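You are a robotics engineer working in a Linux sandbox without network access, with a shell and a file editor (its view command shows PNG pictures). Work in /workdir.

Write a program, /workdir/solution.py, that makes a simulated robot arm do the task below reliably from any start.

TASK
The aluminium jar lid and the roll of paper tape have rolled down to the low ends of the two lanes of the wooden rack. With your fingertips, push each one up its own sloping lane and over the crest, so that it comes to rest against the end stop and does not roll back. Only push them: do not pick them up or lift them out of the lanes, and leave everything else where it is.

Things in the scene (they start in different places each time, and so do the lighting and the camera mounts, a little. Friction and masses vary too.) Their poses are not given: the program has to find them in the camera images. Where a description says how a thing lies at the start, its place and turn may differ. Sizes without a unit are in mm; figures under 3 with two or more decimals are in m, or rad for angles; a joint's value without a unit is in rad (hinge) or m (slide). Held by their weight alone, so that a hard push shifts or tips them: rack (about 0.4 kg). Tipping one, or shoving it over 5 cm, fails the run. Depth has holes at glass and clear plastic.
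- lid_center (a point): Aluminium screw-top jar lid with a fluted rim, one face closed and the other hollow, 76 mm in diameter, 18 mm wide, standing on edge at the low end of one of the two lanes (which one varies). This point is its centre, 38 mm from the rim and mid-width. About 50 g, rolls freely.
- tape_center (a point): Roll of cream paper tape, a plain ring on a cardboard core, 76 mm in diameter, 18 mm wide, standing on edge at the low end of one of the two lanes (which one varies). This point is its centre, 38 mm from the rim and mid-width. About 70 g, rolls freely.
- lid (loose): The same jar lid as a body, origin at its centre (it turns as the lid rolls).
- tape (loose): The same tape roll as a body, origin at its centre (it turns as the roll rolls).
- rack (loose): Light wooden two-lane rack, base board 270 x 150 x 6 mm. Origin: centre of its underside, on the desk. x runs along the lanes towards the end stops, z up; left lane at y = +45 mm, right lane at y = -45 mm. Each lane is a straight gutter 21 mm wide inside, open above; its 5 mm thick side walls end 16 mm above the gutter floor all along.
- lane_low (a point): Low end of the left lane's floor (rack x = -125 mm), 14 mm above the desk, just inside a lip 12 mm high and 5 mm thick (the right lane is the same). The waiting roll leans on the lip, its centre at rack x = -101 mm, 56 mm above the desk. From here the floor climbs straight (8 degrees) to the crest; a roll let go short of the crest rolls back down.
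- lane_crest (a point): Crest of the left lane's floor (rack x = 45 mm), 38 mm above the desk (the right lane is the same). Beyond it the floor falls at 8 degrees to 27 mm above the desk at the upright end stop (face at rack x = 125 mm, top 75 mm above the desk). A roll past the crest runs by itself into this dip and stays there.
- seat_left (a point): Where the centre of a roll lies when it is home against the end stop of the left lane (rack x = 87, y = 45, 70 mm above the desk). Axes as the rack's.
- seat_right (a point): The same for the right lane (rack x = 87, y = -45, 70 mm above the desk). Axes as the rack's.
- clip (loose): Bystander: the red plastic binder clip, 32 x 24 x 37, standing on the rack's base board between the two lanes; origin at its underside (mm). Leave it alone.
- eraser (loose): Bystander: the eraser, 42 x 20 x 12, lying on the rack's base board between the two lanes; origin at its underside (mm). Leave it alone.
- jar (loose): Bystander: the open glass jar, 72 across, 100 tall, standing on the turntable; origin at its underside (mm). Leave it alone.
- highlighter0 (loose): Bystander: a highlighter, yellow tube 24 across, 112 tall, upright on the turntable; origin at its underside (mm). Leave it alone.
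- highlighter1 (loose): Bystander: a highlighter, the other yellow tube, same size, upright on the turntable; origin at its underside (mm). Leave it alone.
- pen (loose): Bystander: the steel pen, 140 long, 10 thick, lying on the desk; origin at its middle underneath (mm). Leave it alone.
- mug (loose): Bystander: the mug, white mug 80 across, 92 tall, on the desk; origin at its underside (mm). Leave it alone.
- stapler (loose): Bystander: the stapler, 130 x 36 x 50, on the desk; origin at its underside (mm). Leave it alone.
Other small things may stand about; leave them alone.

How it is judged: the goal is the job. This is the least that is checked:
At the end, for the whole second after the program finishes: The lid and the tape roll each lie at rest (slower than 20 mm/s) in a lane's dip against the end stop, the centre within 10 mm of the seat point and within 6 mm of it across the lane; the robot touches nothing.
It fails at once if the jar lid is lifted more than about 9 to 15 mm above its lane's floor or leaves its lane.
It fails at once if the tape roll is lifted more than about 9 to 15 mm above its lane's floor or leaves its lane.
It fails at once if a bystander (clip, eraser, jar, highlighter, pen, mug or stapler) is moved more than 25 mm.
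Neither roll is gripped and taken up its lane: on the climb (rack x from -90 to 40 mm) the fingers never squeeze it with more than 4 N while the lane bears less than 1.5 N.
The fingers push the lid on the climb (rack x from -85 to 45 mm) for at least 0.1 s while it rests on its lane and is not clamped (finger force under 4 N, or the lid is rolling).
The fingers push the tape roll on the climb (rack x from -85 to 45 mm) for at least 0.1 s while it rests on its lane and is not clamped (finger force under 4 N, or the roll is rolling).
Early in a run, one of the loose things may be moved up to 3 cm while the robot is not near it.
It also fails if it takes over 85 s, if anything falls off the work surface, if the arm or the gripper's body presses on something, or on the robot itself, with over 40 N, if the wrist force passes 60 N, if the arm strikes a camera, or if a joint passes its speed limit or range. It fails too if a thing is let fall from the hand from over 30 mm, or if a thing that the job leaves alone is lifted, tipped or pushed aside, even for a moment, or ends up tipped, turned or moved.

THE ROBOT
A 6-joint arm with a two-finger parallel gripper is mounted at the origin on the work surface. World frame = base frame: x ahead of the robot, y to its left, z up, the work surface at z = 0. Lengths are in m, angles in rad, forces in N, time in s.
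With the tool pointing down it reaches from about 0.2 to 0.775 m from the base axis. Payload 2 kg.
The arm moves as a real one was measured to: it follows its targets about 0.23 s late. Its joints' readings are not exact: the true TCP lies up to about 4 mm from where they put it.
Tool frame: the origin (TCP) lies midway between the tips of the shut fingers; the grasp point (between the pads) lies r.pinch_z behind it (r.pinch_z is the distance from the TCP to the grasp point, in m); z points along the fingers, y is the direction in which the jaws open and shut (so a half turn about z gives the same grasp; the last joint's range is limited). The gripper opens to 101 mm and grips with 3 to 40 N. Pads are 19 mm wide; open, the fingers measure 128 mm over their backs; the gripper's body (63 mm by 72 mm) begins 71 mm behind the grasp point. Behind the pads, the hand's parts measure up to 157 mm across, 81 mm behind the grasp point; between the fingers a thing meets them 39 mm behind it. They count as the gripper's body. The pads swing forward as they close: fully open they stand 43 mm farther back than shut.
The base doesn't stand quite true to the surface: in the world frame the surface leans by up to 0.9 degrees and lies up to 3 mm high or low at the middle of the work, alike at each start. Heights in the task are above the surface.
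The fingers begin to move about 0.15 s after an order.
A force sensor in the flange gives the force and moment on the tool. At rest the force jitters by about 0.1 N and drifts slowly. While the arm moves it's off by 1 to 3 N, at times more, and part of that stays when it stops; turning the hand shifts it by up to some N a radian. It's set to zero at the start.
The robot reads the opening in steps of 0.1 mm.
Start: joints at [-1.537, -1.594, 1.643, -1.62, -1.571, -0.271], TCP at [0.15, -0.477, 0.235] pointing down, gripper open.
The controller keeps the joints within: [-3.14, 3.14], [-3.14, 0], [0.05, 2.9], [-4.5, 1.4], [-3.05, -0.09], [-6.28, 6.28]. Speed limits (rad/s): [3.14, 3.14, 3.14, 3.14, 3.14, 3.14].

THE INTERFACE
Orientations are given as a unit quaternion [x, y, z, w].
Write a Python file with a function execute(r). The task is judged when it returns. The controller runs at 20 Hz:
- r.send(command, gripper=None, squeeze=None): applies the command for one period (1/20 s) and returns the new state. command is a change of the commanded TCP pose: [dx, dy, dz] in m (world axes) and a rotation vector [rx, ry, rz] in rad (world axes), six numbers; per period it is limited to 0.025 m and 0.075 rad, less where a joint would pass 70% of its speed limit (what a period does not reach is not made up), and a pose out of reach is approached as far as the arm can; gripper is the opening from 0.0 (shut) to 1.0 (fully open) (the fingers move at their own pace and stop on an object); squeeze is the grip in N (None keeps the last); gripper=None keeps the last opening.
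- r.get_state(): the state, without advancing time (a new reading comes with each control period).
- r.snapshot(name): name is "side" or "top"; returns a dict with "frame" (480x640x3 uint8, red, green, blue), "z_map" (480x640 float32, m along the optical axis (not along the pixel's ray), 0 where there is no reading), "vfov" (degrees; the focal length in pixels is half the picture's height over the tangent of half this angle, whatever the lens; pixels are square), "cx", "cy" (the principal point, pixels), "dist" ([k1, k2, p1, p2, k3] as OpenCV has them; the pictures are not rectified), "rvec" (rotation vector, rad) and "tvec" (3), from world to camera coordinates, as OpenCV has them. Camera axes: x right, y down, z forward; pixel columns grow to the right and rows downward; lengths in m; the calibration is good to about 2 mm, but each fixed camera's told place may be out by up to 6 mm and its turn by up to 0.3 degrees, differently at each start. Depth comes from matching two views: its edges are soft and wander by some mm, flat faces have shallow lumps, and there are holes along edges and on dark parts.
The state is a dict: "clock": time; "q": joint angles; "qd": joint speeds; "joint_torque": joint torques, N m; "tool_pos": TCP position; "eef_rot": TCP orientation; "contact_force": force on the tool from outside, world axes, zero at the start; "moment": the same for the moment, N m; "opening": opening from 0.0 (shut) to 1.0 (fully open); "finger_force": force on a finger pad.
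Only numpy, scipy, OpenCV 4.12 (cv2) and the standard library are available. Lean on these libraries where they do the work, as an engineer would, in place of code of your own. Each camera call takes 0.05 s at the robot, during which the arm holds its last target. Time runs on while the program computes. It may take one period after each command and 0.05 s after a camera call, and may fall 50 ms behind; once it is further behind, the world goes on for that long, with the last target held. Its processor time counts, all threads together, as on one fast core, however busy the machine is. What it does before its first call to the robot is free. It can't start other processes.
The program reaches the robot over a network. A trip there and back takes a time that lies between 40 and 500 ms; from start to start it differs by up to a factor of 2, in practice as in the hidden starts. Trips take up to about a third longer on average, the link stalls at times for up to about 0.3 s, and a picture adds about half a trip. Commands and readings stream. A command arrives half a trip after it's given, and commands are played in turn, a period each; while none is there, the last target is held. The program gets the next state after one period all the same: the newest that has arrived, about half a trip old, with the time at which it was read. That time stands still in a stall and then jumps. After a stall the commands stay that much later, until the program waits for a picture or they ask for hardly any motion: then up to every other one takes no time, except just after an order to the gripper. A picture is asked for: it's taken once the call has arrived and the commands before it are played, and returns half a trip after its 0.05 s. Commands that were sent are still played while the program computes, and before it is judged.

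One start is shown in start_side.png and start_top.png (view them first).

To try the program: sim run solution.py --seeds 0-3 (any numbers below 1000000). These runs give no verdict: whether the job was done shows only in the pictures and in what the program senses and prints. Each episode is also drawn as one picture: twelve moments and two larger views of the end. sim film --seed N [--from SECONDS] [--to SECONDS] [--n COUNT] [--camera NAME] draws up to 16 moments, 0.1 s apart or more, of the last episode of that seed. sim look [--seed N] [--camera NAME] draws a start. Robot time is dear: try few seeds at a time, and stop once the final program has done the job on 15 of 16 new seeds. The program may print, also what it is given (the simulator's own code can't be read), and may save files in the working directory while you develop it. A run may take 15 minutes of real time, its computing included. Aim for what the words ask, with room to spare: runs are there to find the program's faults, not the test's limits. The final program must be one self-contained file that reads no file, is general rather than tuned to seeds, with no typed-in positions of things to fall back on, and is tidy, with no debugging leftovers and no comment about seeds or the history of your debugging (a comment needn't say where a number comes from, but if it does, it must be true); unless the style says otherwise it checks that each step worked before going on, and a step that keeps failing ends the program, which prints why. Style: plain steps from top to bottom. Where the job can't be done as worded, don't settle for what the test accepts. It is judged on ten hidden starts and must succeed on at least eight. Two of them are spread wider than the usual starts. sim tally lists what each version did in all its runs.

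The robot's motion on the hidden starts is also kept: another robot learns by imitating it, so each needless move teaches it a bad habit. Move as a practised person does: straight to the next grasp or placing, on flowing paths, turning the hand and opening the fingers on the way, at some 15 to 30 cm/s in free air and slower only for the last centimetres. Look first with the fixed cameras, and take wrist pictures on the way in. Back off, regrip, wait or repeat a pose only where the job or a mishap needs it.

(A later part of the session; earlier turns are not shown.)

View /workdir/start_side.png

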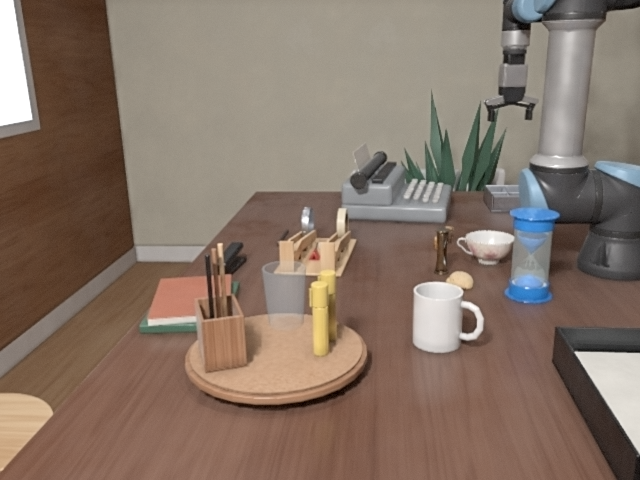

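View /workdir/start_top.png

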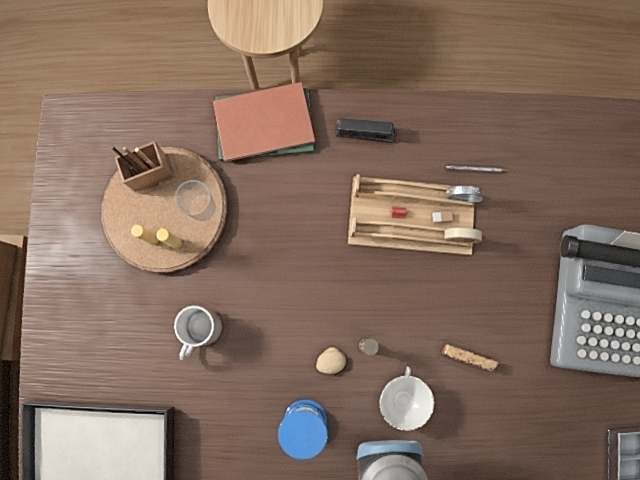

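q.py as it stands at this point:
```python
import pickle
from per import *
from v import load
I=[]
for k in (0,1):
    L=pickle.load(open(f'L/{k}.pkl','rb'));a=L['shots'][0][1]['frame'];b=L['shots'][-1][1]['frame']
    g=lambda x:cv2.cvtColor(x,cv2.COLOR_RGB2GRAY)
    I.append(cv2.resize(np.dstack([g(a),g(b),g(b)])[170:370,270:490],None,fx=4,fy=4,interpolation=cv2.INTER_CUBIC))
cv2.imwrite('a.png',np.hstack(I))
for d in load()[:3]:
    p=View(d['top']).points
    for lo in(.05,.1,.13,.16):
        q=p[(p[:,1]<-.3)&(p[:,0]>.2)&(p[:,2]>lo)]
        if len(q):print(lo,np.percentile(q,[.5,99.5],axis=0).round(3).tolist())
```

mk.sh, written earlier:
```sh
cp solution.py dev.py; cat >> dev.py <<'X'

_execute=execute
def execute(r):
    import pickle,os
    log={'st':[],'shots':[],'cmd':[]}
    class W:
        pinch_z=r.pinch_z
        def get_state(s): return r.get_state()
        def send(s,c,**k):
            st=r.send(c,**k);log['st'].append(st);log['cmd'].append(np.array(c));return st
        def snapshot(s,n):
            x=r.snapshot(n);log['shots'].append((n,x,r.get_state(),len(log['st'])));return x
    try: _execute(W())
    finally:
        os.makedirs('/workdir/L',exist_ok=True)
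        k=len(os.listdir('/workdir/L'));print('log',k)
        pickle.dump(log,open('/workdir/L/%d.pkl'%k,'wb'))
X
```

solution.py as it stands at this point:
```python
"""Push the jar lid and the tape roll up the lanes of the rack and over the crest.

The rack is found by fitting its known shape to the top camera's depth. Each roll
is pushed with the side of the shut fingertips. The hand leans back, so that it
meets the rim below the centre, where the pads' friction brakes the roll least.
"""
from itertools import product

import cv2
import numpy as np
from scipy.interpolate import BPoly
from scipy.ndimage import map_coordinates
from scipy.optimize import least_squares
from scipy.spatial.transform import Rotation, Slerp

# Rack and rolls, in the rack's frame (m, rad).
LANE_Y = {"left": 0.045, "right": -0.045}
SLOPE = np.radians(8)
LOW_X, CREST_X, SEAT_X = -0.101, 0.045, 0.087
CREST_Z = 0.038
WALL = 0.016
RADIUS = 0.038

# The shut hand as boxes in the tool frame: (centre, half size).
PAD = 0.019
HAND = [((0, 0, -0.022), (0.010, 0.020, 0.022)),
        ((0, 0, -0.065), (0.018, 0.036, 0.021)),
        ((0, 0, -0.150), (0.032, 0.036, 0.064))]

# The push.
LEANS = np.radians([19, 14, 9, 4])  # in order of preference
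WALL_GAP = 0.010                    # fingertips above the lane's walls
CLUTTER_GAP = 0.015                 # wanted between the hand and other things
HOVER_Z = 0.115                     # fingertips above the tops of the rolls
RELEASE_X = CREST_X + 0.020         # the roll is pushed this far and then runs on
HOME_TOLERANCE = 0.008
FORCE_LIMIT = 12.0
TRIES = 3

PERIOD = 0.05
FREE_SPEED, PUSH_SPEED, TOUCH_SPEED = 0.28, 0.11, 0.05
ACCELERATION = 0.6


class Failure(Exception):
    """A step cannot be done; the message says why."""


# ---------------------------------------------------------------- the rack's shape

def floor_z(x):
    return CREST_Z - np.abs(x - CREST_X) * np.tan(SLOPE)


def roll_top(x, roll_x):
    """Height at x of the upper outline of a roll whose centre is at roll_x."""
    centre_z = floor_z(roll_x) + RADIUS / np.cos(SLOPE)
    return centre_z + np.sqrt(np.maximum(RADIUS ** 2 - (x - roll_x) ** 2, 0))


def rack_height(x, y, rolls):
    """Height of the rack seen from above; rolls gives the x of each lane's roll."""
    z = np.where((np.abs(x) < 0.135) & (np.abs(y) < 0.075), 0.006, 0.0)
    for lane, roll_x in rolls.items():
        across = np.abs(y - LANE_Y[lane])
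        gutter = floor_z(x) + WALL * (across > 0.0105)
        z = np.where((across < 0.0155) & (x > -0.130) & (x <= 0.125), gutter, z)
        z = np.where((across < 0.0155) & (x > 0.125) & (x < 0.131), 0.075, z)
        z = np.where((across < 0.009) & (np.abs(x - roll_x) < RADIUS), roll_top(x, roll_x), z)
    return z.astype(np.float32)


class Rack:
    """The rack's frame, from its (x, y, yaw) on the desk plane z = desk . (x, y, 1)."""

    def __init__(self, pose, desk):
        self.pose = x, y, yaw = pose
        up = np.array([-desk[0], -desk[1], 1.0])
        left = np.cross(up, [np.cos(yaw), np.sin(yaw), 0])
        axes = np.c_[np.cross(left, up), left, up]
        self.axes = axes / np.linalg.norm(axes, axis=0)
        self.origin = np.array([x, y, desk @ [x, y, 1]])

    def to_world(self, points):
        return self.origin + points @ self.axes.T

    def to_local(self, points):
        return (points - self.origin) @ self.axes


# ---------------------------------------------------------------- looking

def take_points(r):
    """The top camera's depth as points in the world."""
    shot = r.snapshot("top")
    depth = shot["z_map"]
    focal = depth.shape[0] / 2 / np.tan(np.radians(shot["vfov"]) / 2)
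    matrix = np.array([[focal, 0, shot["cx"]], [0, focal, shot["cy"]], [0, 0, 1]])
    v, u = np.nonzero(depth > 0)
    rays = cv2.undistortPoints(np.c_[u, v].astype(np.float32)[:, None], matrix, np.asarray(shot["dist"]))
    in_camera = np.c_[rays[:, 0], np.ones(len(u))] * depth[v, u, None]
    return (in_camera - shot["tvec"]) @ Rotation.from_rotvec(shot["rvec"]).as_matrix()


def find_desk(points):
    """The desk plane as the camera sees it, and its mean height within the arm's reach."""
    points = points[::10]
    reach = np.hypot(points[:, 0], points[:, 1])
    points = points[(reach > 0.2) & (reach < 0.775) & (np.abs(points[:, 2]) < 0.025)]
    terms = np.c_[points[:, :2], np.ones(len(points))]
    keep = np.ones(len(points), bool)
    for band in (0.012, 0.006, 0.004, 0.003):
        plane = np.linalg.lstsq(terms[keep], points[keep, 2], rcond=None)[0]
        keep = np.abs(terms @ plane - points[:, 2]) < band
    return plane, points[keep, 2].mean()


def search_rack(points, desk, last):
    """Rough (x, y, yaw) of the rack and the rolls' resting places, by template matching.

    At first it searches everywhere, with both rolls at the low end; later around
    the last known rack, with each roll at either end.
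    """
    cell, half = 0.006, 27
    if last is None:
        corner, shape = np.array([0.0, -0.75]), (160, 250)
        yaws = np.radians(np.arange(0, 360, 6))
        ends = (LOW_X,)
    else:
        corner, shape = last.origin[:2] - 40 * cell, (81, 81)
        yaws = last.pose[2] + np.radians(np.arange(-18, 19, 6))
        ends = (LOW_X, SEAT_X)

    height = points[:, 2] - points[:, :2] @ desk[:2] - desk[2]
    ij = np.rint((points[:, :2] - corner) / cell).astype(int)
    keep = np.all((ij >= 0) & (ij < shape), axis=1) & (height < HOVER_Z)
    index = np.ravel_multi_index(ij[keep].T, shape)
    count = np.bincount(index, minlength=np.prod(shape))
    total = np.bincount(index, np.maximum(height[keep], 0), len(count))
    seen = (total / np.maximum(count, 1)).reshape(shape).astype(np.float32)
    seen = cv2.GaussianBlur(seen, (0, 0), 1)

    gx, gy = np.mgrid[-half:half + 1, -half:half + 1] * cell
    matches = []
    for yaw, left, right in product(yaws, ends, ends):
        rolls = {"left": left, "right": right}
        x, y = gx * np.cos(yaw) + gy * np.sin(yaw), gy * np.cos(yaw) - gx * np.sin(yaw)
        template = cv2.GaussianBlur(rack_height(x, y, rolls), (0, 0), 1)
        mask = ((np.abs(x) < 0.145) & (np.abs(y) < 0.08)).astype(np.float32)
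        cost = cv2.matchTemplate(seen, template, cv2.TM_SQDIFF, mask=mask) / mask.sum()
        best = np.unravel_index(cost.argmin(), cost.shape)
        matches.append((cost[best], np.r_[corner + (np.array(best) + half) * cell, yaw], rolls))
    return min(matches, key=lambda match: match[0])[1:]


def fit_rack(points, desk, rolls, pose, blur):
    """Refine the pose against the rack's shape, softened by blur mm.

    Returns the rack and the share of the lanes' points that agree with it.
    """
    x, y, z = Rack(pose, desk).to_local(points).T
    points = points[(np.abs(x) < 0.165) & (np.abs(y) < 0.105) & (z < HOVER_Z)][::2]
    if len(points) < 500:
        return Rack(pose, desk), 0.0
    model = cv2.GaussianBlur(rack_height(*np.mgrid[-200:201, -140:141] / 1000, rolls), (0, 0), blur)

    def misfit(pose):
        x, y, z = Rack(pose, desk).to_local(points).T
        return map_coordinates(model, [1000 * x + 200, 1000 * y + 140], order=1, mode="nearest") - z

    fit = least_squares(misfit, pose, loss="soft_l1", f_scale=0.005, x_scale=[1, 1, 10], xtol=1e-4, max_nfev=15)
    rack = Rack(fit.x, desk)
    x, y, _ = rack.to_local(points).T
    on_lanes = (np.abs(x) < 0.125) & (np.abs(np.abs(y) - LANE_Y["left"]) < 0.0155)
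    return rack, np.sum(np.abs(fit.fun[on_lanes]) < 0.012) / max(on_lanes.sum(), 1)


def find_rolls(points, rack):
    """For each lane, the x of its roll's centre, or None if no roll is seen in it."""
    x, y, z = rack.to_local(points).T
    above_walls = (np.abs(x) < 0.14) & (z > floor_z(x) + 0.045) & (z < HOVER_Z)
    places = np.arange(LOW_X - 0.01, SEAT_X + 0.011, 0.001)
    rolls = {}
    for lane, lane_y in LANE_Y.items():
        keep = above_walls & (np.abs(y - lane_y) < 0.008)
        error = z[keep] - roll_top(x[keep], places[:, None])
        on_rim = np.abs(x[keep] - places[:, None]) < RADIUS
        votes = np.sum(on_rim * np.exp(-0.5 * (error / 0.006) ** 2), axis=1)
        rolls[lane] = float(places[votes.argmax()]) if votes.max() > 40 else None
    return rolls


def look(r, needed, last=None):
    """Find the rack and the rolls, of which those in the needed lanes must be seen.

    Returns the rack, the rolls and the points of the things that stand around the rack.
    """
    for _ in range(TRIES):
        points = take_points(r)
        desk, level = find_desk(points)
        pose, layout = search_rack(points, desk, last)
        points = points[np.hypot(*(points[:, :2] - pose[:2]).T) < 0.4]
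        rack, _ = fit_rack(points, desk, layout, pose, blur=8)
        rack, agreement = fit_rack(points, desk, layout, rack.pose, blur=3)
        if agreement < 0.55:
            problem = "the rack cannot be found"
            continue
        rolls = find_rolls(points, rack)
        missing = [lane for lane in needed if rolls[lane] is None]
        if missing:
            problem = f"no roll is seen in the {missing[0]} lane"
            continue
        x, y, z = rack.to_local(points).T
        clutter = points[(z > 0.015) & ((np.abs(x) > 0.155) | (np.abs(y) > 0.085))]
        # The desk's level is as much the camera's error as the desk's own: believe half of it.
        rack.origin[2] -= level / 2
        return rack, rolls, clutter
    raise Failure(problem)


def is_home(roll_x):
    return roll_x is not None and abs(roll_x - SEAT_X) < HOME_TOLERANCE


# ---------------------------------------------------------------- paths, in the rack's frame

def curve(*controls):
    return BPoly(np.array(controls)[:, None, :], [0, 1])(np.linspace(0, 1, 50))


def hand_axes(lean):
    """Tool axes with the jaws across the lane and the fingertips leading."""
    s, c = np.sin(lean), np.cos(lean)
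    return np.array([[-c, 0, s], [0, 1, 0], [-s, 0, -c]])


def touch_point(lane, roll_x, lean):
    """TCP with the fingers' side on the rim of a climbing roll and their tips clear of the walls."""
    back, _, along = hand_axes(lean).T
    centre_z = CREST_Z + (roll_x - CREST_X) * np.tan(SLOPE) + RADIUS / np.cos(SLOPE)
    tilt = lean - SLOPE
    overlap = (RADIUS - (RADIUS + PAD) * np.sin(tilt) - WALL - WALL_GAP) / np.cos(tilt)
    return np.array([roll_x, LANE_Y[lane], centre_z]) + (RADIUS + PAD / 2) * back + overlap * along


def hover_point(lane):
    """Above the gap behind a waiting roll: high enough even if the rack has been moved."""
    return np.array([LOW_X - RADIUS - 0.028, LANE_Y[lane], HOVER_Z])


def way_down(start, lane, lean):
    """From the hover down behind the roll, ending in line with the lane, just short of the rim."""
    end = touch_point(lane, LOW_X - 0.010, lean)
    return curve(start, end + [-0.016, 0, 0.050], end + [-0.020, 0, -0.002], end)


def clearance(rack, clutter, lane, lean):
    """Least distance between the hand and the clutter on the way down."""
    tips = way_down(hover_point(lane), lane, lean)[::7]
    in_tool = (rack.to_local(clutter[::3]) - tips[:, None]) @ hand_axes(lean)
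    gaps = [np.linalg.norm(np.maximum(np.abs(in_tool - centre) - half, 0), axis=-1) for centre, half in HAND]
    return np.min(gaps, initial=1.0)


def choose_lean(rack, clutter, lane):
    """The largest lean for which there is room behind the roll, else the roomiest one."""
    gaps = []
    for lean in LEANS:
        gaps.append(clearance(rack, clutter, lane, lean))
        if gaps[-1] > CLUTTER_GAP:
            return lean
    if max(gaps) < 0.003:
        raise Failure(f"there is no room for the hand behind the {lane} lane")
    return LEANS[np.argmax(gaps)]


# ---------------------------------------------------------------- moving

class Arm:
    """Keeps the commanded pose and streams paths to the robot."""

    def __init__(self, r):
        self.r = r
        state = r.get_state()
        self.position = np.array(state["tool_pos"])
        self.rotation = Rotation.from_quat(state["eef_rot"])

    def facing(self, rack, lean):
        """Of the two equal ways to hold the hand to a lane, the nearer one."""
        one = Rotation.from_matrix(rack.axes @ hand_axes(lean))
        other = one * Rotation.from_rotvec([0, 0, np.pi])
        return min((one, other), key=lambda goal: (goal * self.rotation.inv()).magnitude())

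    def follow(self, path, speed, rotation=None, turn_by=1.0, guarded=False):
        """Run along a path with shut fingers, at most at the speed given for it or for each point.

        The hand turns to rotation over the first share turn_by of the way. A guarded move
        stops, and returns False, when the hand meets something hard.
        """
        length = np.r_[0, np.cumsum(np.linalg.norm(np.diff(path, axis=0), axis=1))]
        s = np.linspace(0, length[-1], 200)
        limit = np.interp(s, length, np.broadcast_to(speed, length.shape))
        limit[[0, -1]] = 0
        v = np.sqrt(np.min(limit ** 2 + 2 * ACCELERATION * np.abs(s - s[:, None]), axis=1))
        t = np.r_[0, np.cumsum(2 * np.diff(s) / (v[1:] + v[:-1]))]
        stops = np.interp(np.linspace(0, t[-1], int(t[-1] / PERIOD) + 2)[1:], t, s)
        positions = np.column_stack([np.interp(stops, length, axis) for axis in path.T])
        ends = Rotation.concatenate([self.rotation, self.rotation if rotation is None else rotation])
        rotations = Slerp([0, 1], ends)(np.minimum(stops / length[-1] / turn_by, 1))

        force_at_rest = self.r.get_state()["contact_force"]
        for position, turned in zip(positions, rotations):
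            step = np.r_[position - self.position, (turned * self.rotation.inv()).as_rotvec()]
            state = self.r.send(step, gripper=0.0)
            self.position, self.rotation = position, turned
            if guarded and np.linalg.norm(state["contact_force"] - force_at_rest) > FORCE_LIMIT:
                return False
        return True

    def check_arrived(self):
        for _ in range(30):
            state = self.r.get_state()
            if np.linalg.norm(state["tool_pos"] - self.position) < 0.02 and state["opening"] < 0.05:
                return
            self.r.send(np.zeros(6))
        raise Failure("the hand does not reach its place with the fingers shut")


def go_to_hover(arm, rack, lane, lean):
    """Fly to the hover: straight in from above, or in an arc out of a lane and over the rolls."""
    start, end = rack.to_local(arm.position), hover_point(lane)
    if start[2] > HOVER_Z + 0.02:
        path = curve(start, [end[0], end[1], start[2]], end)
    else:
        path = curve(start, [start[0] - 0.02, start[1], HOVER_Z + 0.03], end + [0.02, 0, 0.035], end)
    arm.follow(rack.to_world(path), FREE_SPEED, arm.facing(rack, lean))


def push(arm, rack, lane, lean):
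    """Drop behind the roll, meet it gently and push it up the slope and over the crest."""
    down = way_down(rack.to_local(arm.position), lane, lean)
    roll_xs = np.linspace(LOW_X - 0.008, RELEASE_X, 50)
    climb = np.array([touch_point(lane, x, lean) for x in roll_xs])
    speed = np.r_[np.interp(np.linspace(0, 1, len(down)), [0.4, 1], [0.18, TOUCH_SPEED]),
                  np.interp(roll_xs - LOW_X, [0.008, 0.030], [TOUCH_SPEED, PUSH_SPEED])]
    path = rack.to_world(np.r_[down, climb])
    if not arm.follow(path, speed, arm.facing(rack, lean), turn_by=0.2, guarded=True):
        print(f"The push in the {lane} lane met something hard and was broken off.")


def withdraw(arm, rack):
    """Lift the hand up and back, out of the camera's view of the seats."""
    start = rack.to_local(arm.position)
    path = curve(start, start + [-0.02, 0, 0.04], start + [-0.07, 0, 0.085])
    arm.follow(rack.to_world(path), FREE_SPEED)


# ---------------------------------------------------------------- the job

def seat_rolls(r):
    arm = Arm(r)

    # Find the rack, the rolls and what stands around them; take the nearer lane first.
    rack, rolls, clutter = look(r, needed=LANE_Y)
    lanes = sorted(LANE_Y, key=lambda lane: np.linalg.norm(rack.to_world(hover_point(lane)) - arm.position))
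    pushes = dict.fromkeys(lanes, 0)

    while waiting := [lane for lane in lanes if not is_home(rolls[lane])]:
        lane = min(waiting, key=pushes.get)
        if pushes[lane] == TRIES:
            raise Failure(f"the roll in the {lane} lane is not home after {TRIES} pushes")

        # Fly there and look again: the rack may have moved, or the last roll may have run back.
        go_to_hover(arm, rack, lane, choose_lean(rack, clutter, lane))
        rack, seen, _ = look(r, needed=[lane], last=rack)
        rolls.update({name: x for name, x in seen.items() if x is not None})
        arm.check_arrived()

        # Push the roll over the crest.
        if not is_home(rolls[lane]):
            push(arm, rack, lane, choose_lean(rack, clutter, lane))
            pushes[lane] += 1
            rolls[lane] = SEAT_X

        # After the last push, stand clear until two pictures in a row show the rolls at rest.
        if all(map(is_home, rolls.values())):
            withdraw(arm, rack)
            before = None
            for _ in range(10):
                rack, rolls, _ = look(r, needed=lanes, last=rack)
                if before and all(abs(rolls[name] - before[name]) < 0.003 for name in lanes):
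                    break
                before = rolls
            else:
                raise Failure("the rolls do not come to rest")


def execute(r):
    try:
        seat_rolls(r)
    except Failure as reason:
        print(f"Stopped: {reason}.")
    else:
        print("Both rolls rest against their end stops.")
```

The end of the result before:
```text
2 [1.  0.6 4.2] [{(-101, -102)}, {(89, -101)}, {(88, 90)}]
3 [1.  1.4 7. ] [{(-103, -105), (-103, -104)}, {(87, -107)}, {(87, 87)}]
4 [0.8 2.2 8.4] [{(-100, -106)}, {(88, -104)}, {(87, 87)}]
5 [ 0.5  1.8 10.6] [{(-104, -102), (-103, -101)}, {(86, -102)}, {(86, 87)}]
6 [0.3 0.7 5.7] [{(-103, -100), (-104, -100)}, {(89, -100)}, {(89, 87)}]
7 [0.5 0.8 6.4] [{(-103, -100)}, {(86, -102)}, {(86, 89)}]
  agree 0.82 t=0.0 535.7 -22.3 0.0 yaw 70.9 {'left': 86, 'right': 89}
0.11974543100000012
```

```bash
cd /workdir; (cat dev.py; echo "LEANS=LEANS[-1:]") > ta.py
(cat dev.py; cat <<'E'
_p=push;_n=[0]
def push(*a):
    global RELEASE_X
    _n[0]+=1;RELEASE_X=-0.02 if _n[0]==1 else CREST_X+.02
    _p(*a)
E
) > tb.py
(cat dev.py; cat <<'E'
_p=push
def push(arm,rack,lane,lean):
    import copy
    k=copy.deepcopy(rack);k.origin=rack.to_world(np.array([0,.010,.006]) if lane=='left' else np.array([0,-.010,.006]));_p(arm,k,lane,lean)
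E
) > tc.py
sim run ta.py --seeds 7; sim run tb.py --seeds 8; sim run tc.py --seeds 7
```

```text
seed 7: ran (13.67 s, 0.72 s of it while the program computed)
  peaks (forces smoothed over 0.04 s; joint_speed as a share of its limit): {'wrist_N': 1.15, 'joint_speed': 0.3}
  printed:
      agree 0.87 t=0.4 536.0 -23.0 0.2 yaw 71.2 {'left': -101, 'right': -100}
      agree 0.86 t=3.1 536.2 -23.2 -0.0 yaw 70.9 {'left': -103, 'right': -100}
      agree 0.85 t=7.6 536.0 -22.3 -0.1 yaw 71.0 {'left': 85, 'right': -101}
      agree 0.80 t=11.9 535.5 -22.6 0.0 yaw 70.7 {'left': 85, 'right': 89}
      agree 0.81 t=12.3 535.6 -22.5 -0.0 yaw 70.9 {'left': 86, 'right': 89}
    Both rolls rest against their end stops.
    log 8
seed 7 drawn, picture: /workdir/pics/film_15_7.png
1 run
seed 8: ran (17.92 s, 0.87 s of it while the program computed)
  peaks (forces smoothed over 0.04 s; joint_speed as a share of its limit): {'wrist_N': 1.21, 'joint_speed': 0.33}
  printed:
      agree 0.87 t=0.5 611.3 12.6 1.3 yaw 109.8 {'left': -99, 'right': -100}
      agree 0.87 t=3.7 611.3 11.9 1.0 yaw 109.6 {'left': -100, 'right': -102}
      agree 0.82 t=7.3 611.0 13.6 1.1 yaw 109.7 {'left': -82, 'right': -102}
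      agree 0.88 t=12.0 611.5 12.1 1.0 yaw 110.0 {'left': -99, 'right': 87}
      agree 0.85 t=16.1 610.9 12.5 1.1 yaw 109.8 {'left': 89, 'right': 87}
      agree 0.85 t=16.6 610.9 13.2 0.9 yaw 109.8 {'left': 88, 'right': 87}
    Both rolls rest against their end stops.
    log 9
seed 8 drawn, picture: /workdir/pics/film_16_8.png
1 run
seed 7: ran (13.56 s, 0.78 s of it while the program computed)
  peaks (forces smoothed over 0.04 s; joint_speed as a share of its limit): {'wrist_N': 1.05, 'joint_speed': 0.25}
  printed:
      agree 0.87 t=0.4 536.0 -23.0 0.2 yaw 71.2 {'left': -101, 'right': -100}
      agree 0.86 t=3.1 536.2 -23.1 -0.0 yaw 70.9 {'left': -103, 'right': -100}
      agree 0.85 t=7.6 536.1 -22.1 -0.0 yaw 70.9 {'left': 85, 'right': -100}
      agree 0.82 t=11.8 536.3 -22.2 -0.0 yaw 70.4 {'left': 84, 'right': 89}
      agree 0.85 t=12.2 536.1 -22.7 -0.1 yaw 70.8 {'left': 85, 'right': 89}
    Both rolls rest against their end stops.
    log 10
seed 7 drawn, picture: /workdir/pics/film_17_7.png
1 run
```

```bash
cd /workdir; cat > q.py <<'E'
import pickle,cv2,numpy as np
I=[]
for k in (2,3,4,5,6,7,0,1,9):
    L=pickle.load(open(f'L/{k}.pkl','rb'));S=[s[1]['frame'] for s in L['shots'] if s[0]=='top']
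    g=lambda x:cv2.cvtColor(x,cv2.COLOR_RGB2GRAY)
    I.append(cv2.resize(np.dstack([g(S[0]),g(S[1]),g(S[-1])])[100:440,70:550],None,fx=1.35,fy=1.35))
cv2.imwrite('a.png',np.vstack([np.hstack(I[i:i+3]) for i in(0,3,6)]))
E
python3 q.py; sed -n '/^def seat_rolls/,$p' solution.py
```

View /workdir/a.png

```text
def seat_rolls(r):
    arm = Arm(r)

    # Find the rack, the rolls and what stands around them; take the nearer lane first.
    rack, rolls, clutter = look(r, needed=LANE_Y)
    lanes = sorted(LANE_Y, key=lambda lane: np.linalg.norm(rack.to_world(hover_point(lane)) - arm.position))
    pushes = dict.fromkeys(lanes, 0)

    while waiting := [lane for lane in lanes if not is_home(rolls[lane])]:
        lane = min(waiting, key=pushes.get)
        if pushes[lane] == TRIES:
            raise Failure(f"the roll in the {lane} lane is not home after {TRIES} pushes")

        # Fly there and look again: the rack may have moved, or the last roll may have run back.
        go_to_hover(arm, rack, lane, choose_lean(rack, clutter, lane))
        rack, seen, _ = look(r, needed=[lane], last=rack)
        rolls.update({name: x for name, x in seen.items() if x is not None})
        arm.check_arrived()

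        # Push the roll over the crest.
        if not is_home(rolls[lane]):
            push(arm, rack, lane, choose_lean(rack, clutter, lane))
            pushes[lane] += 1
            rolls[lane] = SEAT_X

        # After the last push, stand clear until two pictures in a row show the rolls at rest.
        if all(map(is_home, rolls.values())):
            withdraw(arm, rack)
            before = None
            for _ in range(10):
                rack, rolls, _ = look(r, needed=lanes, last=rack)
                if before and all(abs(rolls[name] - before[name]) < 0.003 for name in lanes):
                    break
                before = rolls
            else:
                raise Failure("the rolls do not come to rest")


def execute(r):
    try:
        seat_rolls(r)
    except Failure as reason:
        print(f"Stopped: {reason}.")
    else:
        print("Both rolls rest against their end stops.")
```

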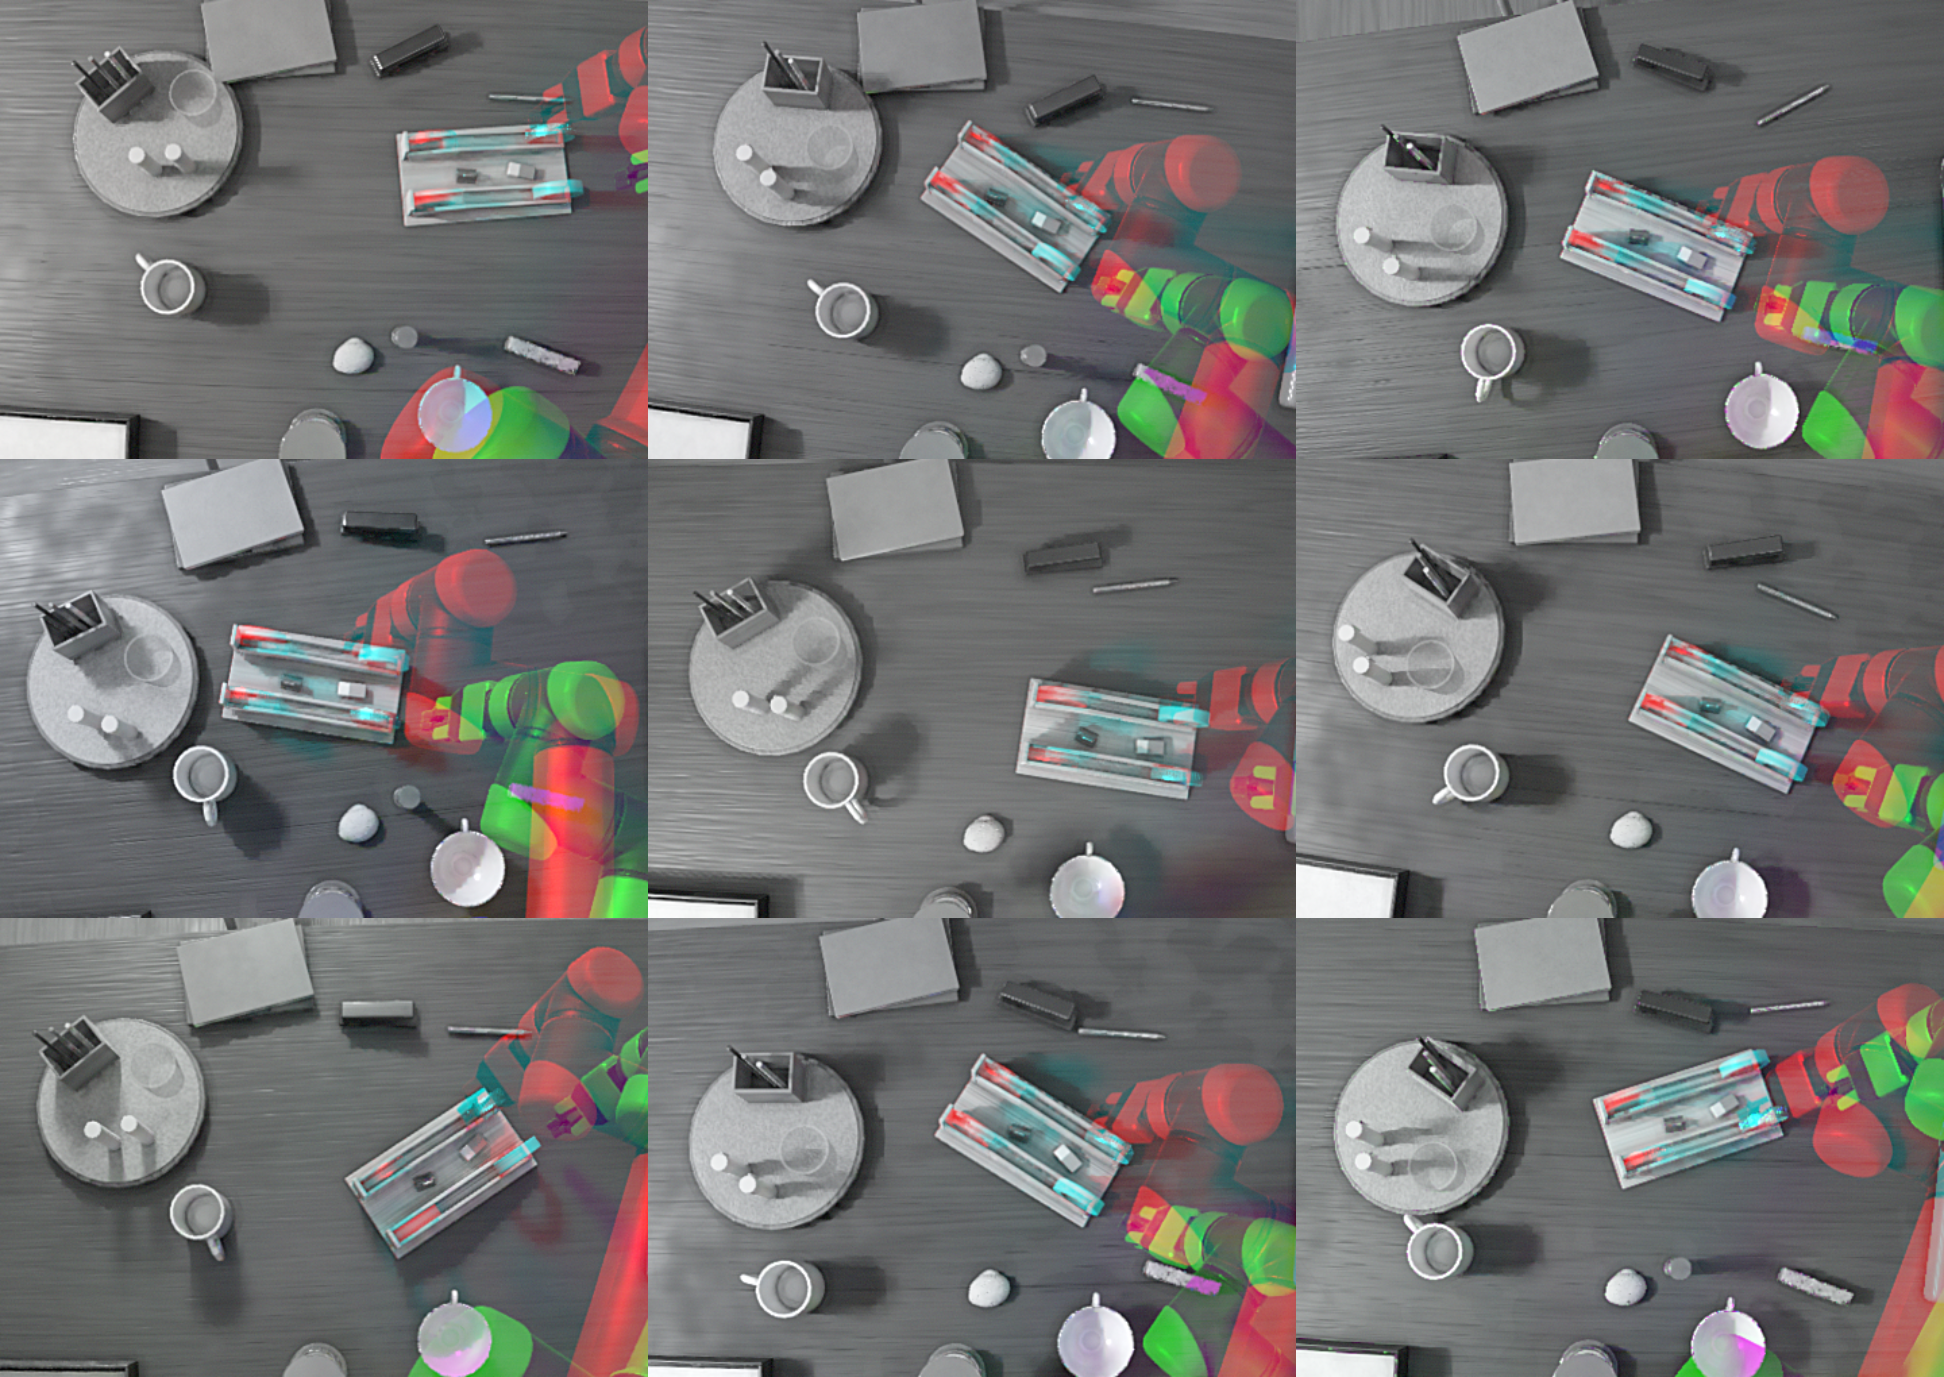

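```bash
cd /workdir; python3 - <<'E'
import pickle
src=open('solution.py').read().replace("        rolls[lane] = float(","        V.append(votes.max())\n        rolls[lane] = float(")
g={'V':[]};exec(src,g)
class F:
    def __init__(s,x):s.x=x
    def snapshot(s,n):return s.x
for k in range(11):
    rack=None
    for n,s,_,_ in pickle.load(open(f'L/{k}.pkl','rb'))['shots']:
        if n=='top':rack,_,_=g['look'](F(s),[],rack)
print('votes',min(g['V']),max(g['V']))
E
sim run solution.py --seeds 100-115 | grep -v printed
```

```text
votes 122.112444612878 237.29296610235042
seed 100: ran (14.1 s, 0.55 s of it while the program computed)
  peaks (forces smoothed over 0.04 s; joint_speed as a share of its limit): {'wrist_N': 0.75, 'joint_speed': 0.29}
    Both rolls rest against their end stops.
seed 101: ran (13.85 s, 0.6 s of it while the program computed)
  peaks (forces smoothed over 0.04 s; joint_speed as a share of its limit): {'wrist_N': 0.98, 'joint_speed': 0.21}
    Both rolls rest against their end stops.
seed 102: ran (14.47 s, 0.59 s of it while the program computed)
  peaks (forces smoothed over 0.04 s; joint_speed as a share of its limit): {'wrist_N': 0.87, 'joint_speed': 0.24}
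    Both rolls rest against their end stops.
seed 103: ran (14.19 s, 0.55 s of it while the program computed)
  peaks (forces smoothed over 0.04 s; joint_speed as a share of its limit): {'wrist_N': 0.8, 'joint_speed': 0.3}
    Both rolls rest against their end stops.
seed 104: ran (13.87 s, 0.56 s of it while the program computed)
  peaks (forces smoothed over 0.04 s; joint_speed as a share of its limit): {'wrist_N': 0.85, 'joint_speed': 0.28}
    Both rolls rest against their end stops.
seed 105: ran (14.1 s, 0.55 s of it while the program computed)
  peaks (forces smoothed over 0.04 s; joint_speed as a share of its limit): {'wrist_N': 0.88, 'joint_speed': 0.2}
    Both rolls rest against their end stops.
seed 106: ran (14.3 s, 0.55 s of it while the program computed)
  peaks (forces smoothed over 0.04 s; joint_speed as a share of its limit): {'wrist_N': 0.87, 'joint_speed': 0.23}
    Both rolls rest against their end stops.
seed 107: ran (13.59 s, 0.54 s of it while the program computed)
  peaks (forces smoothed over 0.04 s; joint_speed as a share of its limit): {'wrist_N': 0.75, 'joint_speed': 0.22}
    Both rolls rest against their end stops.
seed 108: ran (13.83 s, 0.57 s of it while the program computed)
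  peaks (forces smoothed over 0.04 s; joint_speed as a share of its limit): {'wrist_N': 0.95, 'joint_speed': 0.24}
    Both rolls rest against their end stops.
seed 109: ran (14.26 s, 0.54 s of it while the program computed)
  peaks (forces smoothed over 0.04 s; joint_speed as a share of its limit): {'wrist_N': 0.8, 'joint_speed': 0.24}
    Both rolls rest against their end stops.
seed 110: ran (13.93 s, 0.57 s of it while the program computed)
  peaks (forces smoothed over 0.04 s; joint_speed as a share of its limit): {'wrist_N': 0.98, 'joint_speed': 0.21}
    Both rolls rest against their end stops.
seed 111: ran (13.57 s, 0.55 s of it while the program computed)
  peaks (forces smoothed over 0.04 s; joint_speed as a share of its limit): {'wrist_N': 0.91, 'joint_speed': 0.23}
    Both rolls rest against their end stops.
seed 112: ran (13.56 s, 0.59 s of it while the program computed)
  peaks (forces smoothed over 0.04 s; joint_speed as a share of its limit): {'wrist_N': 0.78, 'joint_speed': 0.29}
    Both rolls rest against their end stops.
seed 113: ran (14.19 s, 0.55 s of it while the program computed)
  peaks (forces smoothed over 0.04 s; joint_speed as a share of its limit): {'wrist_N': 0.85, 'joint_speed': 0.22}
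    Both rolls rest against their end stops.
seed 114: ran (1.82 s, 0.25 s of it while the program computed)
  peaks (forces smoothed over 0.04 s; joint_speed as a share of its limit): {'wrist_N': 0.01, 'joint_speed': 0.0}
    Stopped: there is no room for the hand behind the left lane.
seed 115: ran (14.73 s, 0.56 s of it while the program computed)
  peaks (forces smoothed over 0.04 s; joint_speed as a share of its limit): {'wrist_N': 1.03, 'joint_speed': 0.32}
    Both rolls rest against their end stops.
seed 100 drawn, picture: /workdir/pics/film_33_100.png
seed 101 drawn, picture: /workdir/pics/film_33_101.png
seed 102 drawn, picture: /workdir/pics/film_33_102.png
seed 103 drawn, picture: /workdir/pics/film_33_103.png
seed 104 drawn, picture: /workdir/pics/film_33_104.png
seed 105 drawn, picture: /workdir/pics/film_33_105.png
seed 106 drawn, picture: /workdir/pics/film_33_106.png
seed 107 drawn, picture: /workdir/pics/film_33_107.png
seed 108 drawn, picture: /workdir/pics/film_33_108.png
seed 109 drawn, picture: /workdir/pics/film_33_109.png
seed 110 drawn, picture: /workdir/pics/film_33_110.png
seed 111 drawn, picture: /workdir/pics/film_33_111.png
seed 112 drawn, picture: /workdir/pics/film_33_112.png
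seed 113 drawn, picture: /workdir/pics/film_33_113.png
seed 115 drawn, picture: /workdir/pics/film_33_115.png
16 run
```

```bash
cd /workdir; sim run dev.py --seeds 114; cat > c.py <<'E'
import pickle,sys
from solution import *
class F:
    def __init__(s,x):s.x=x
    def snapshot(s,n):return s.x
s=pickle.load(open('L/11.pkl','rb'))['shots'][0][1]
rack,_,c=look(F(s),[])
for l in LANE_Y: print(l,[round(1e3*clearance(rack,c,l,a),1) for a in LEANS])
q=rack.to_local(c);q=q[(q[:,0]<-.12)&(q[:,0]>-.3)&(abs(q[:,1])<.15)]
print(len(q))
im=np.zeros((36,24));
for p in q:
    i,j=int((.18-p[1])*100),int((p[0]+.33)*100);im[i,j]=max(im[i,j],p[2]*1e3)
print('     ',' '.join('%4d'%(j*10-330) for j in range(24)))
for i,r in enumerate(im): print('%5d'%(180-i*10),' '.join('%4d'%v if v else '   .' for v in r))
cv2.imwrite('a.png',cv2.resize(s['frame'][150:480,300:640,::-1],None,fx=3,fy=3,interpolation=cv2.INTER_CUBIC))
E
python3 c.py
```

View /workdir/a.png

```text
seed 114: ran (1.84 s, 0.28 s of it while the program computed)
  peaks (forces smoothed over 0.04 s; joint_speed as a share of its limit): {'wrist_N': 0.01, 'joint_speed': 0.0}
  printed:
      agree 0.92 t=0.5 513.5 -172.0 1.1 yaw 104.0 {'left': -100, 'right': -101}
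    Stopped: there is no room for the hand behind the left lane.
    log 11
1 run
left [np.float64(0.0), np.float64(0.0), np.float64(0.0), np.float64(0.0)]
right [np.float64(0.0), np.float64(0.0), np.float64(0.0), np.float64(0.0)]
5349
      -330 -320 -310 -300 -290 -280 -270 -260 -250 -240 -230 -220 -210 -200 -190 -180 -170 -160 -150 -140 -130 -120 -110 -100
  180    .    .    .    .    .    .    .    .    .    .    .    .    .    .    .    .    .    .    .    .    .    .    .    .
  170    .    .    .    .    .    .    .    .    .    .    .    .    .    .    .    .    .    .    .    .    .    .    .    .
  160    .    .    .    .    .    .    .    .    .    .    .    .    .    .    .    .    .    .    .    .    .    .    .    .
  150    .    .    .   58   55   57   67   71   71   71   73   76   56   55   54   46    .    .    .    .    .    .    .    .
  140    .    .    .  108  101   57   57   56   58   68   71   63   56   53   52   35    .    .    .    .    .    .    .    .
  130    .    .    .  114  114  111  102   57   58   57   56   57   58   56   52    .    .    .    .    .    .    .    .    .
  120    .    .    .  117  116  115  113  109  100   72   61   57   58   57   47    .    .    .    .    .    .    .    .    .
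  110    .    .    .  117  115  118  116  114  111  109  106  100   92   53    .    .    .    .    .    .    .    .    .    .
  100    .    .    .  126  126  127  122  117  116  115  112  109  110   76    .    .    .    .    .    .    .    .    .    .
   90    .    .    .  126  128  129  128  128  120  116  113  111  110   95    .    .    .    .    .    .    .    .    .    .
   80    .    .    .  125  129  128  129  128  128  127  123  113  109    .    .    .    .    .    .    .    .    .    .    .
   70    .    .    .  122  127  126  127  128  127  126  127  122  101    .    .    .    .    .    .    .    .    .    .    .
   60    .    .    .  142  140  134  118  123  124  128  126  109    .    .    .    .    .   25    .    .    .    .    .    .
   50    .    .    .  149  145  145  143  141  130  123  119  102    .    .    .    .    .   25    .    .    .    .    .    .
   40    .    .    .  149  150  147  147  146  142  141  133    .    .    .    .    .    .   22    .    .    .    .    .    .
   30    .    .    .  145  148  147  149  148  146  144  143  142  144  139    .    .    .    .    .    .    .    .    .    .
   20    .    .    .  168  138  144  145  148  148  148  146  149  149  146    .    .    .    .    .    .    .    .    .    .
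   10    .    .    .  182  122  130  135  145  145  147  148  152  152  146    .    .    .    .    .    .    .    .    .    .
    0    .    .    .  115  117  115  122  128  136  140  146  150  151  151    .    .    .    .    .    .    .    .    .    .
  -10    .    .    .  113  113  114  115  114  113  122  131  146  146  138    .    .    .    .    .    .    .    .    .    .
  -20    .    .    .  102  109  114  113  111   98   99  116  125  129    .    .    .    .    .    .    .    .    .    .    .
  -30    .    .    .   70   74   97  103   98   63    .    .    .    .    .    .    .   18    .    .    .    .    .    .    .
  -40    .    .    .   21   32   29   19   19    .    .    .    .    .    .    .    .   19   22    .    .    .    .    .    .
  -50    .    .    .    .    .    .    .    .    .    .    .    .    .    .    .    .    .    .    .    .    .    .    .    .
  -60    .    .    .    .    .    .    .    .    .    .    .    .    .    .    .    .    .    .    .    .    .    .    .    .
  -70    .    .    .    .    .    .    .    .    .    .    .    .    .    .    .    .    .    .    .    .    .    .    .    .
  -80    .    .    .    .    .    .    .    .    .    .    .    .    .    .    .    .    .    .    .    .    .    .    .    .
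  -90    .    .    .    .    .    .    .    .    .    .    .    .    .    .    .    .    .    .    .    .    .    .    .    .
 -100    .    .    .    .    .    .    .    .    .    .    .    .    .    .    .    .    .    .    .    .    .    .    .    .
 -110    .    .    .    .    .    .    .    .    .    .    .    .    .    .    .    .    .    .    .    .    .    .    .    .
 -120    .    .    .    .    .    .    .    .    .    .    .    .    .    .    .    .    .    .    .    .    .    .    .    .
 -130    .    .    .    .    .    .    .    .    .    .    .    .    .    .    .    .    .    .    .    .    .    .    .    .
 -140    .    .    .    .    .    .    .    .    .    .    .    .    .    .    .    .    .    .    .    .    .    .    .    .
 -150    .    .    .    .    .    .    .    .    .    .    .    .    .    .    .    .    .    .    .    .    .    .    .    .
 -160    .    .    .    .    .    .    .    .    .    .    .    .    .    .    .    .    .    .    .    .    .    .    .    .
 -170    .    .    .    .    .    .    .    .    .    .    .    .    .    .    .    .    .    .    .    .    .    .    .    .
```

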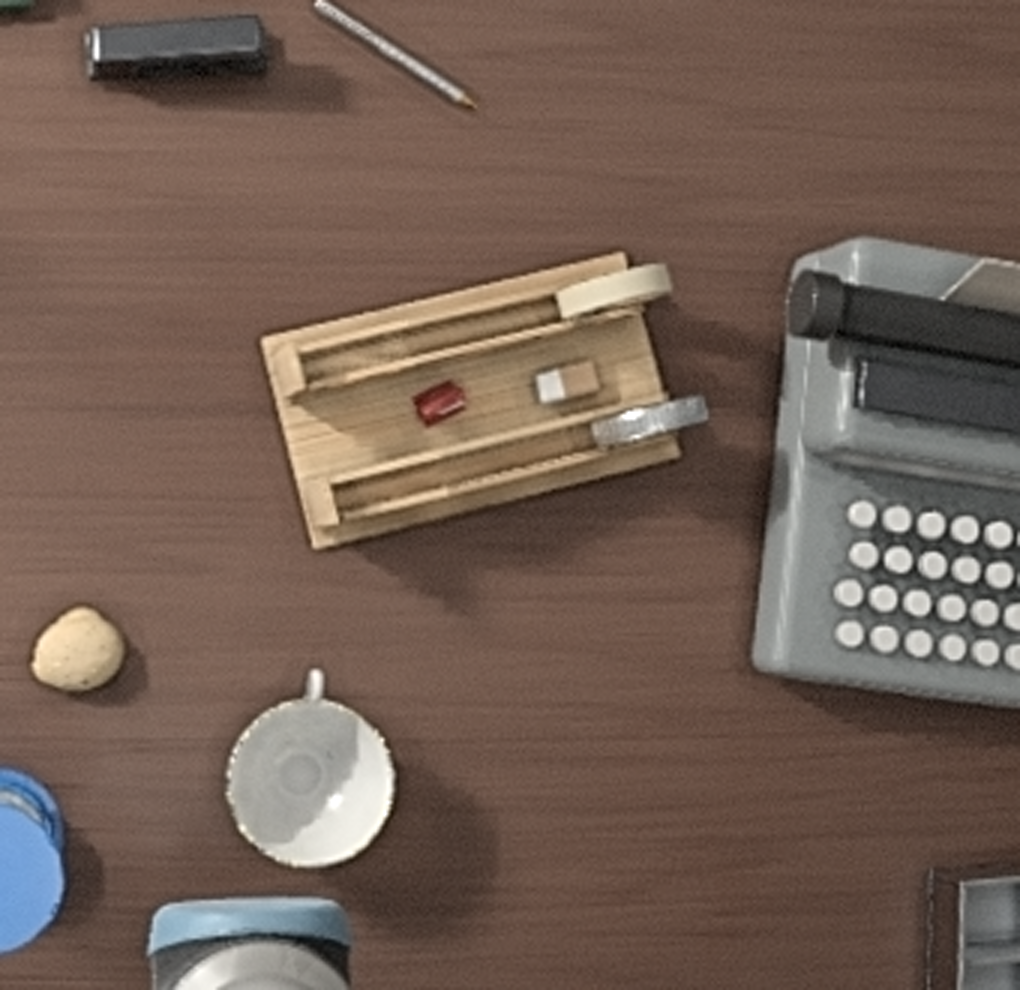

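```bash
cd /workdir; python3 - <<'E'
s=open('solution.py').read()
def rep(a,b):
    global s
    assert s.count(a)==1,a
    s=s.replace(a,b)
def between(a,b,new):
    global s
    i=s.index(a);j=s.index(b,i);s=s[:i]+new+s[j:]
rep('from itertools import product\n','from collections import namedtuple\nfrom itertools import product\n')
rep('''# The push.
LEANS = np.radians([19, 14, 9, 4])  # in order of preference
''','''# Ways to come down behind a roll, from the best to the one that needs the least room:
# how far the hand leans back, and the gap between the fingers and the rim.
Entry = namedtuple("Entry", "lean gap")
ENTRIES = [Entry(np.radians(degrees), gap) for degrees, gap in
           [(19, 0.022), (12, 0.020), (6, 0.016), (0, 0.012), (-5, 0.011), (-10, 0.009)]]

# The push.
PUSH_LEAN = ENTRIES[0].lean
''')
rep('''        clutter = points[(z > 0.015) & ((np.abs(x) > 0.155) | (np.abs(y) > 0.085))]
''','''        end = np.where(z < 0.035, 0.175, 0.155)  # the rolls' soft depth edges trail off low behind them
        clutter = points[(z > 0.015) & ((np.abs(x) > end) | (np.abs(y) > 0.085))]
''')
rep('''    overlap = (RADIUS - (RADIUS + PAD) * np.sin(tilt) - WALL - WALL_GAP) / np.cos(tilt)
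''','''    overlap = min((RADIUS - (RADIUS + PAD) * np.sin(tilt) - WALL - WALL_GAP) / np.cos(tilt), 0.010)
''')
between('def hover_point','# ---------------------------------------------------------------- moving','''def hover_point(lane, entry):
    """Above the gap behind a waiting roll: high enough even if the rack has been moved."""
    return np.array([touch_point(lane, LOW_X, entry.lean)[0] - entry.gap, LANE_Y[lane], HOVER_Z])


def way_down(start, lane, entry):
    """From the hover down behind the roll, ending in line with the lane, just short of the rim."""
    end = touch_point(lane, LOW_X - 0.45 * entry.gap, entry.lean)
    return curve(start, end + [-0.6 * entry.gap, 0, 0.050], end + [-0.8 * entry.gap, 0, -0.002], end)


def clearance(rack, clutter, lane, entry):
    """Least distance between the hand and the clutter on the way down."""
    tips = way_down(hover_point(lane, entry), lane, entry)[::7]
    in_tool = (rack.to_local(clutter[::3]) - tips[:, None]) @ hand_axes(entry.lean)
    gaps = [np.linalg.norm(np.maximum(np.abs(in_tool - centre) - half, 0), axis=-1) for centre, half in HAND]
    return np.min(gaps, initial=1.0)


def choose_entry(rack, clutter, lane):
    """The best entry for which there is room behind the roll, else the roomiest one."""
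    rooms = []
    for entry in ENTRIES:
        rooms.append(clearance(rack, clutter, lane, entry))
        if rooms[-1] > min(CLUTTER_GAP, entry.gap):
            return entry
    if max(rooms) < 0.003:
        raise Failure(f"there is no room for the hand behind the {lane} lane")
    return ENTRIES[np.argmax(rooms)]


''')
rep('def follow(self, path, speed, rotation=None, turn_by=1.0, guarded=False):','def follow(self, path, speed, turns, guarded=False):')
rep('''        The hand turns to rotation over the first share turn_by of the way. A guarded move
        stops, and returns False, when the hand meets something hard.''','''        turns maps indices of the path, ending with the last, to the hand's rotation there.
        A guarded move stops, and returns False, when the hand meets something hard.''')
between('        ends = Rotation.concatenate','\n        force_at_rest','''        rotations = Slerp(length[[0, *turns]], Rotation.concatenate([self.rotation, *turns.values()]))(stops)
''')
between('def go_to_hover','def withdraw','''def go_to_hover(arm, rack, lane, entry):
    """Fly to the hover: straight in from above, or in an arc out of a lane and over the rolls."""
    start, end = rack.to_local(arm.position), hover_point(lane, entry)
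    if start[2] > HOVER_Z + 0.02:
        path = curve(start, [end[0], end[1], start[2]], end)
    else:
        path = curve(start, [start[0] - 0.02, start[1], HOVER_Z + 0.03], end + [0.02, 0, 0.035], end)
    arm.follow(rack.to_world(path), FREE_SPEED, {-1: arm.facing(rack, entry.lean)})


def push(arm, rack, lane, entry):
    """Drop behind the roll, meet it gently and push it up the slope and over the crest.

    A hand that had to come down upright leans back over the first half of the climb.
    """
    down = way_down(rack.to_local(arm.position), lane, entry)
    roll_xs = np.linspace(LOW_X, RELEASE_X, 51)
    leans = np.interp(np.arange(51), [0, 25], [entry.lean, PUSH_LEAN])
    climb = np.array([touch_point(lane, x, lean) for x, lean in zip(roll_xs, leans)])
    speed = np.r_[np.interp(np.linspace(0, 1, len(down)), [0.4, 1], [0.18, TOUCH_SPEED]),
                  np.interp(roll_xs - LOW_X, [0.008, 0.030], [TOUCH_SPEED, PUSH_SPEED])]
    entering, pushing = arm.facing(rack, entry.lean), arm.facing(rack, PUSH_LEAN)
    turns = {len(down) // 2: entering, len(down): entering, len(down) + 25: pushing, -1: pushing}
    if not arm.follow(rack.to_world(np.r_[down, climb]), speed, turns, guarded=True):
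        print(f"The push in the {lane} lane met something hard and was broken off.")


''')
rep("    arm.follow(rack.to_world(path), FREE_SPEED)\n","    arm.follow(rack.to_world(path), FREE_SPEED, {-1: arm.rotation})\n")
rep("lanes = sorted(LANE_Y, key=lambda lane: np.linalg.norm(rack.to_world(hover_point(lane)) - arm.position))","hand_y = rack.to_local(arm.position)[1]\n    lanes = sorted(LANE_Y, key=lambda lane: abs(LANE_Y[lane] - hand_y))")
s=s.replace('choose_lean','choose_entry')
open('solution.py','w').write(s)
m=open('mk.sh').read().replace('choose_lean','choose_entry').replace("x!=LEANS[0]: print('  lean %.0f gap %.0f'%(np.degrees(x),g*1e3))","x!=ENTRIES[0]: print('  lean %.0f room %.0f'%(np.degrees(x.lean),g*1e3))")
open('mk.sh','w').write(m)
c=open('c.py').read().replace('LEANS','ENTRIES');open('c.py','w').write(c[:c.index('q=rack')])
E
sh mk.sh; python3 c.py;  sim run dev.py --seeds 114; (cat dev.py; echo "ENTRIES=ENTRIES[-1:]") > ta.py; sim run ta.py --seeds 7
```

```text
left [np.float64(0.0), np.float64(0.0), np.float64(0.0), np.float64(1.8), np.float64(11.5), np.float64(21.2)]
right [np.float64(0.0), np.float64(0.0), np.float64(0.0), np.float64(8.0), np.float64(16.8), np.float64(26.2)]
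seed 114: ran (12.95 s, 0.74 s of it while the program computed)
  peaks (forces smoothed over 0.04 s; joint_speed as a share of its limit): {'wrist_N': 0.9, 'joint_speed': 0.19}
  printed:
      agree 0.92 t=0.5 513.5 -172.0 1.1 yaw 104.0 {'left': -100, 'right': -101}
      lean -5 room 12
      agree 0.92 t=2.9 513.5 -171.3 0.9 yaw 103.6 {'left': -102, 'right': -100}
      lean -5 room 12
      lean -5 room 17
      agree 0.90 t=7.3 513.4 -170.7 1.0 yaw 103.9 {'left': 88, 'right': -103}
      lean -5 room 18
      agree 0.90 t=11.2 513.4 -170.9 1.0 yaw 104.2 {'left': 89, 'right': 88}
      agree 0.91 t=11.6 513.5 -171.0 1.0 yaw 104.0 {'left': 90, 'right': 88}
    Both rolls rest against their end stops.
    log 12
seed 114 drawn, picture: /workdir/pics/film_35_114.png
1 run
seed 7: ran (13.18 s, 0.74 s of it while the program computed)
  peaks (forces smoothed over 0.04 s; joint_speed as a share of its limit): {'wrist_N': 1.23, 'joint_speed': 0.34}
  printed:
      agree 0.87 t=0.4 536.0 -23.0 0.2 yaw 71.2 {'left': -101, 'right': -100}
      agree 0.86 t=3.1 536.1 -22.9 0.0 yaw 71.0 {'left': -105, 'right': -102}
      agree 0.84 t=7.4 535.6 -22.3 0.0 yaw 70.8 {'left': 85, 'right': -101}
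      agree 0.80 t=11.3 535.8 -21.8 -0.1 yaw 70.6 {'left': 86, 'right': 88}
      agree 0.80 t=11.8 536.4 -22.1 -0.0 yaw 70.5 {'left': 84, 'right': 89}
    Both rolls rest against their end stops.
    log 13
seed 7 drawn, picture: /workdir/pics/film_36_7.png
1 run
```

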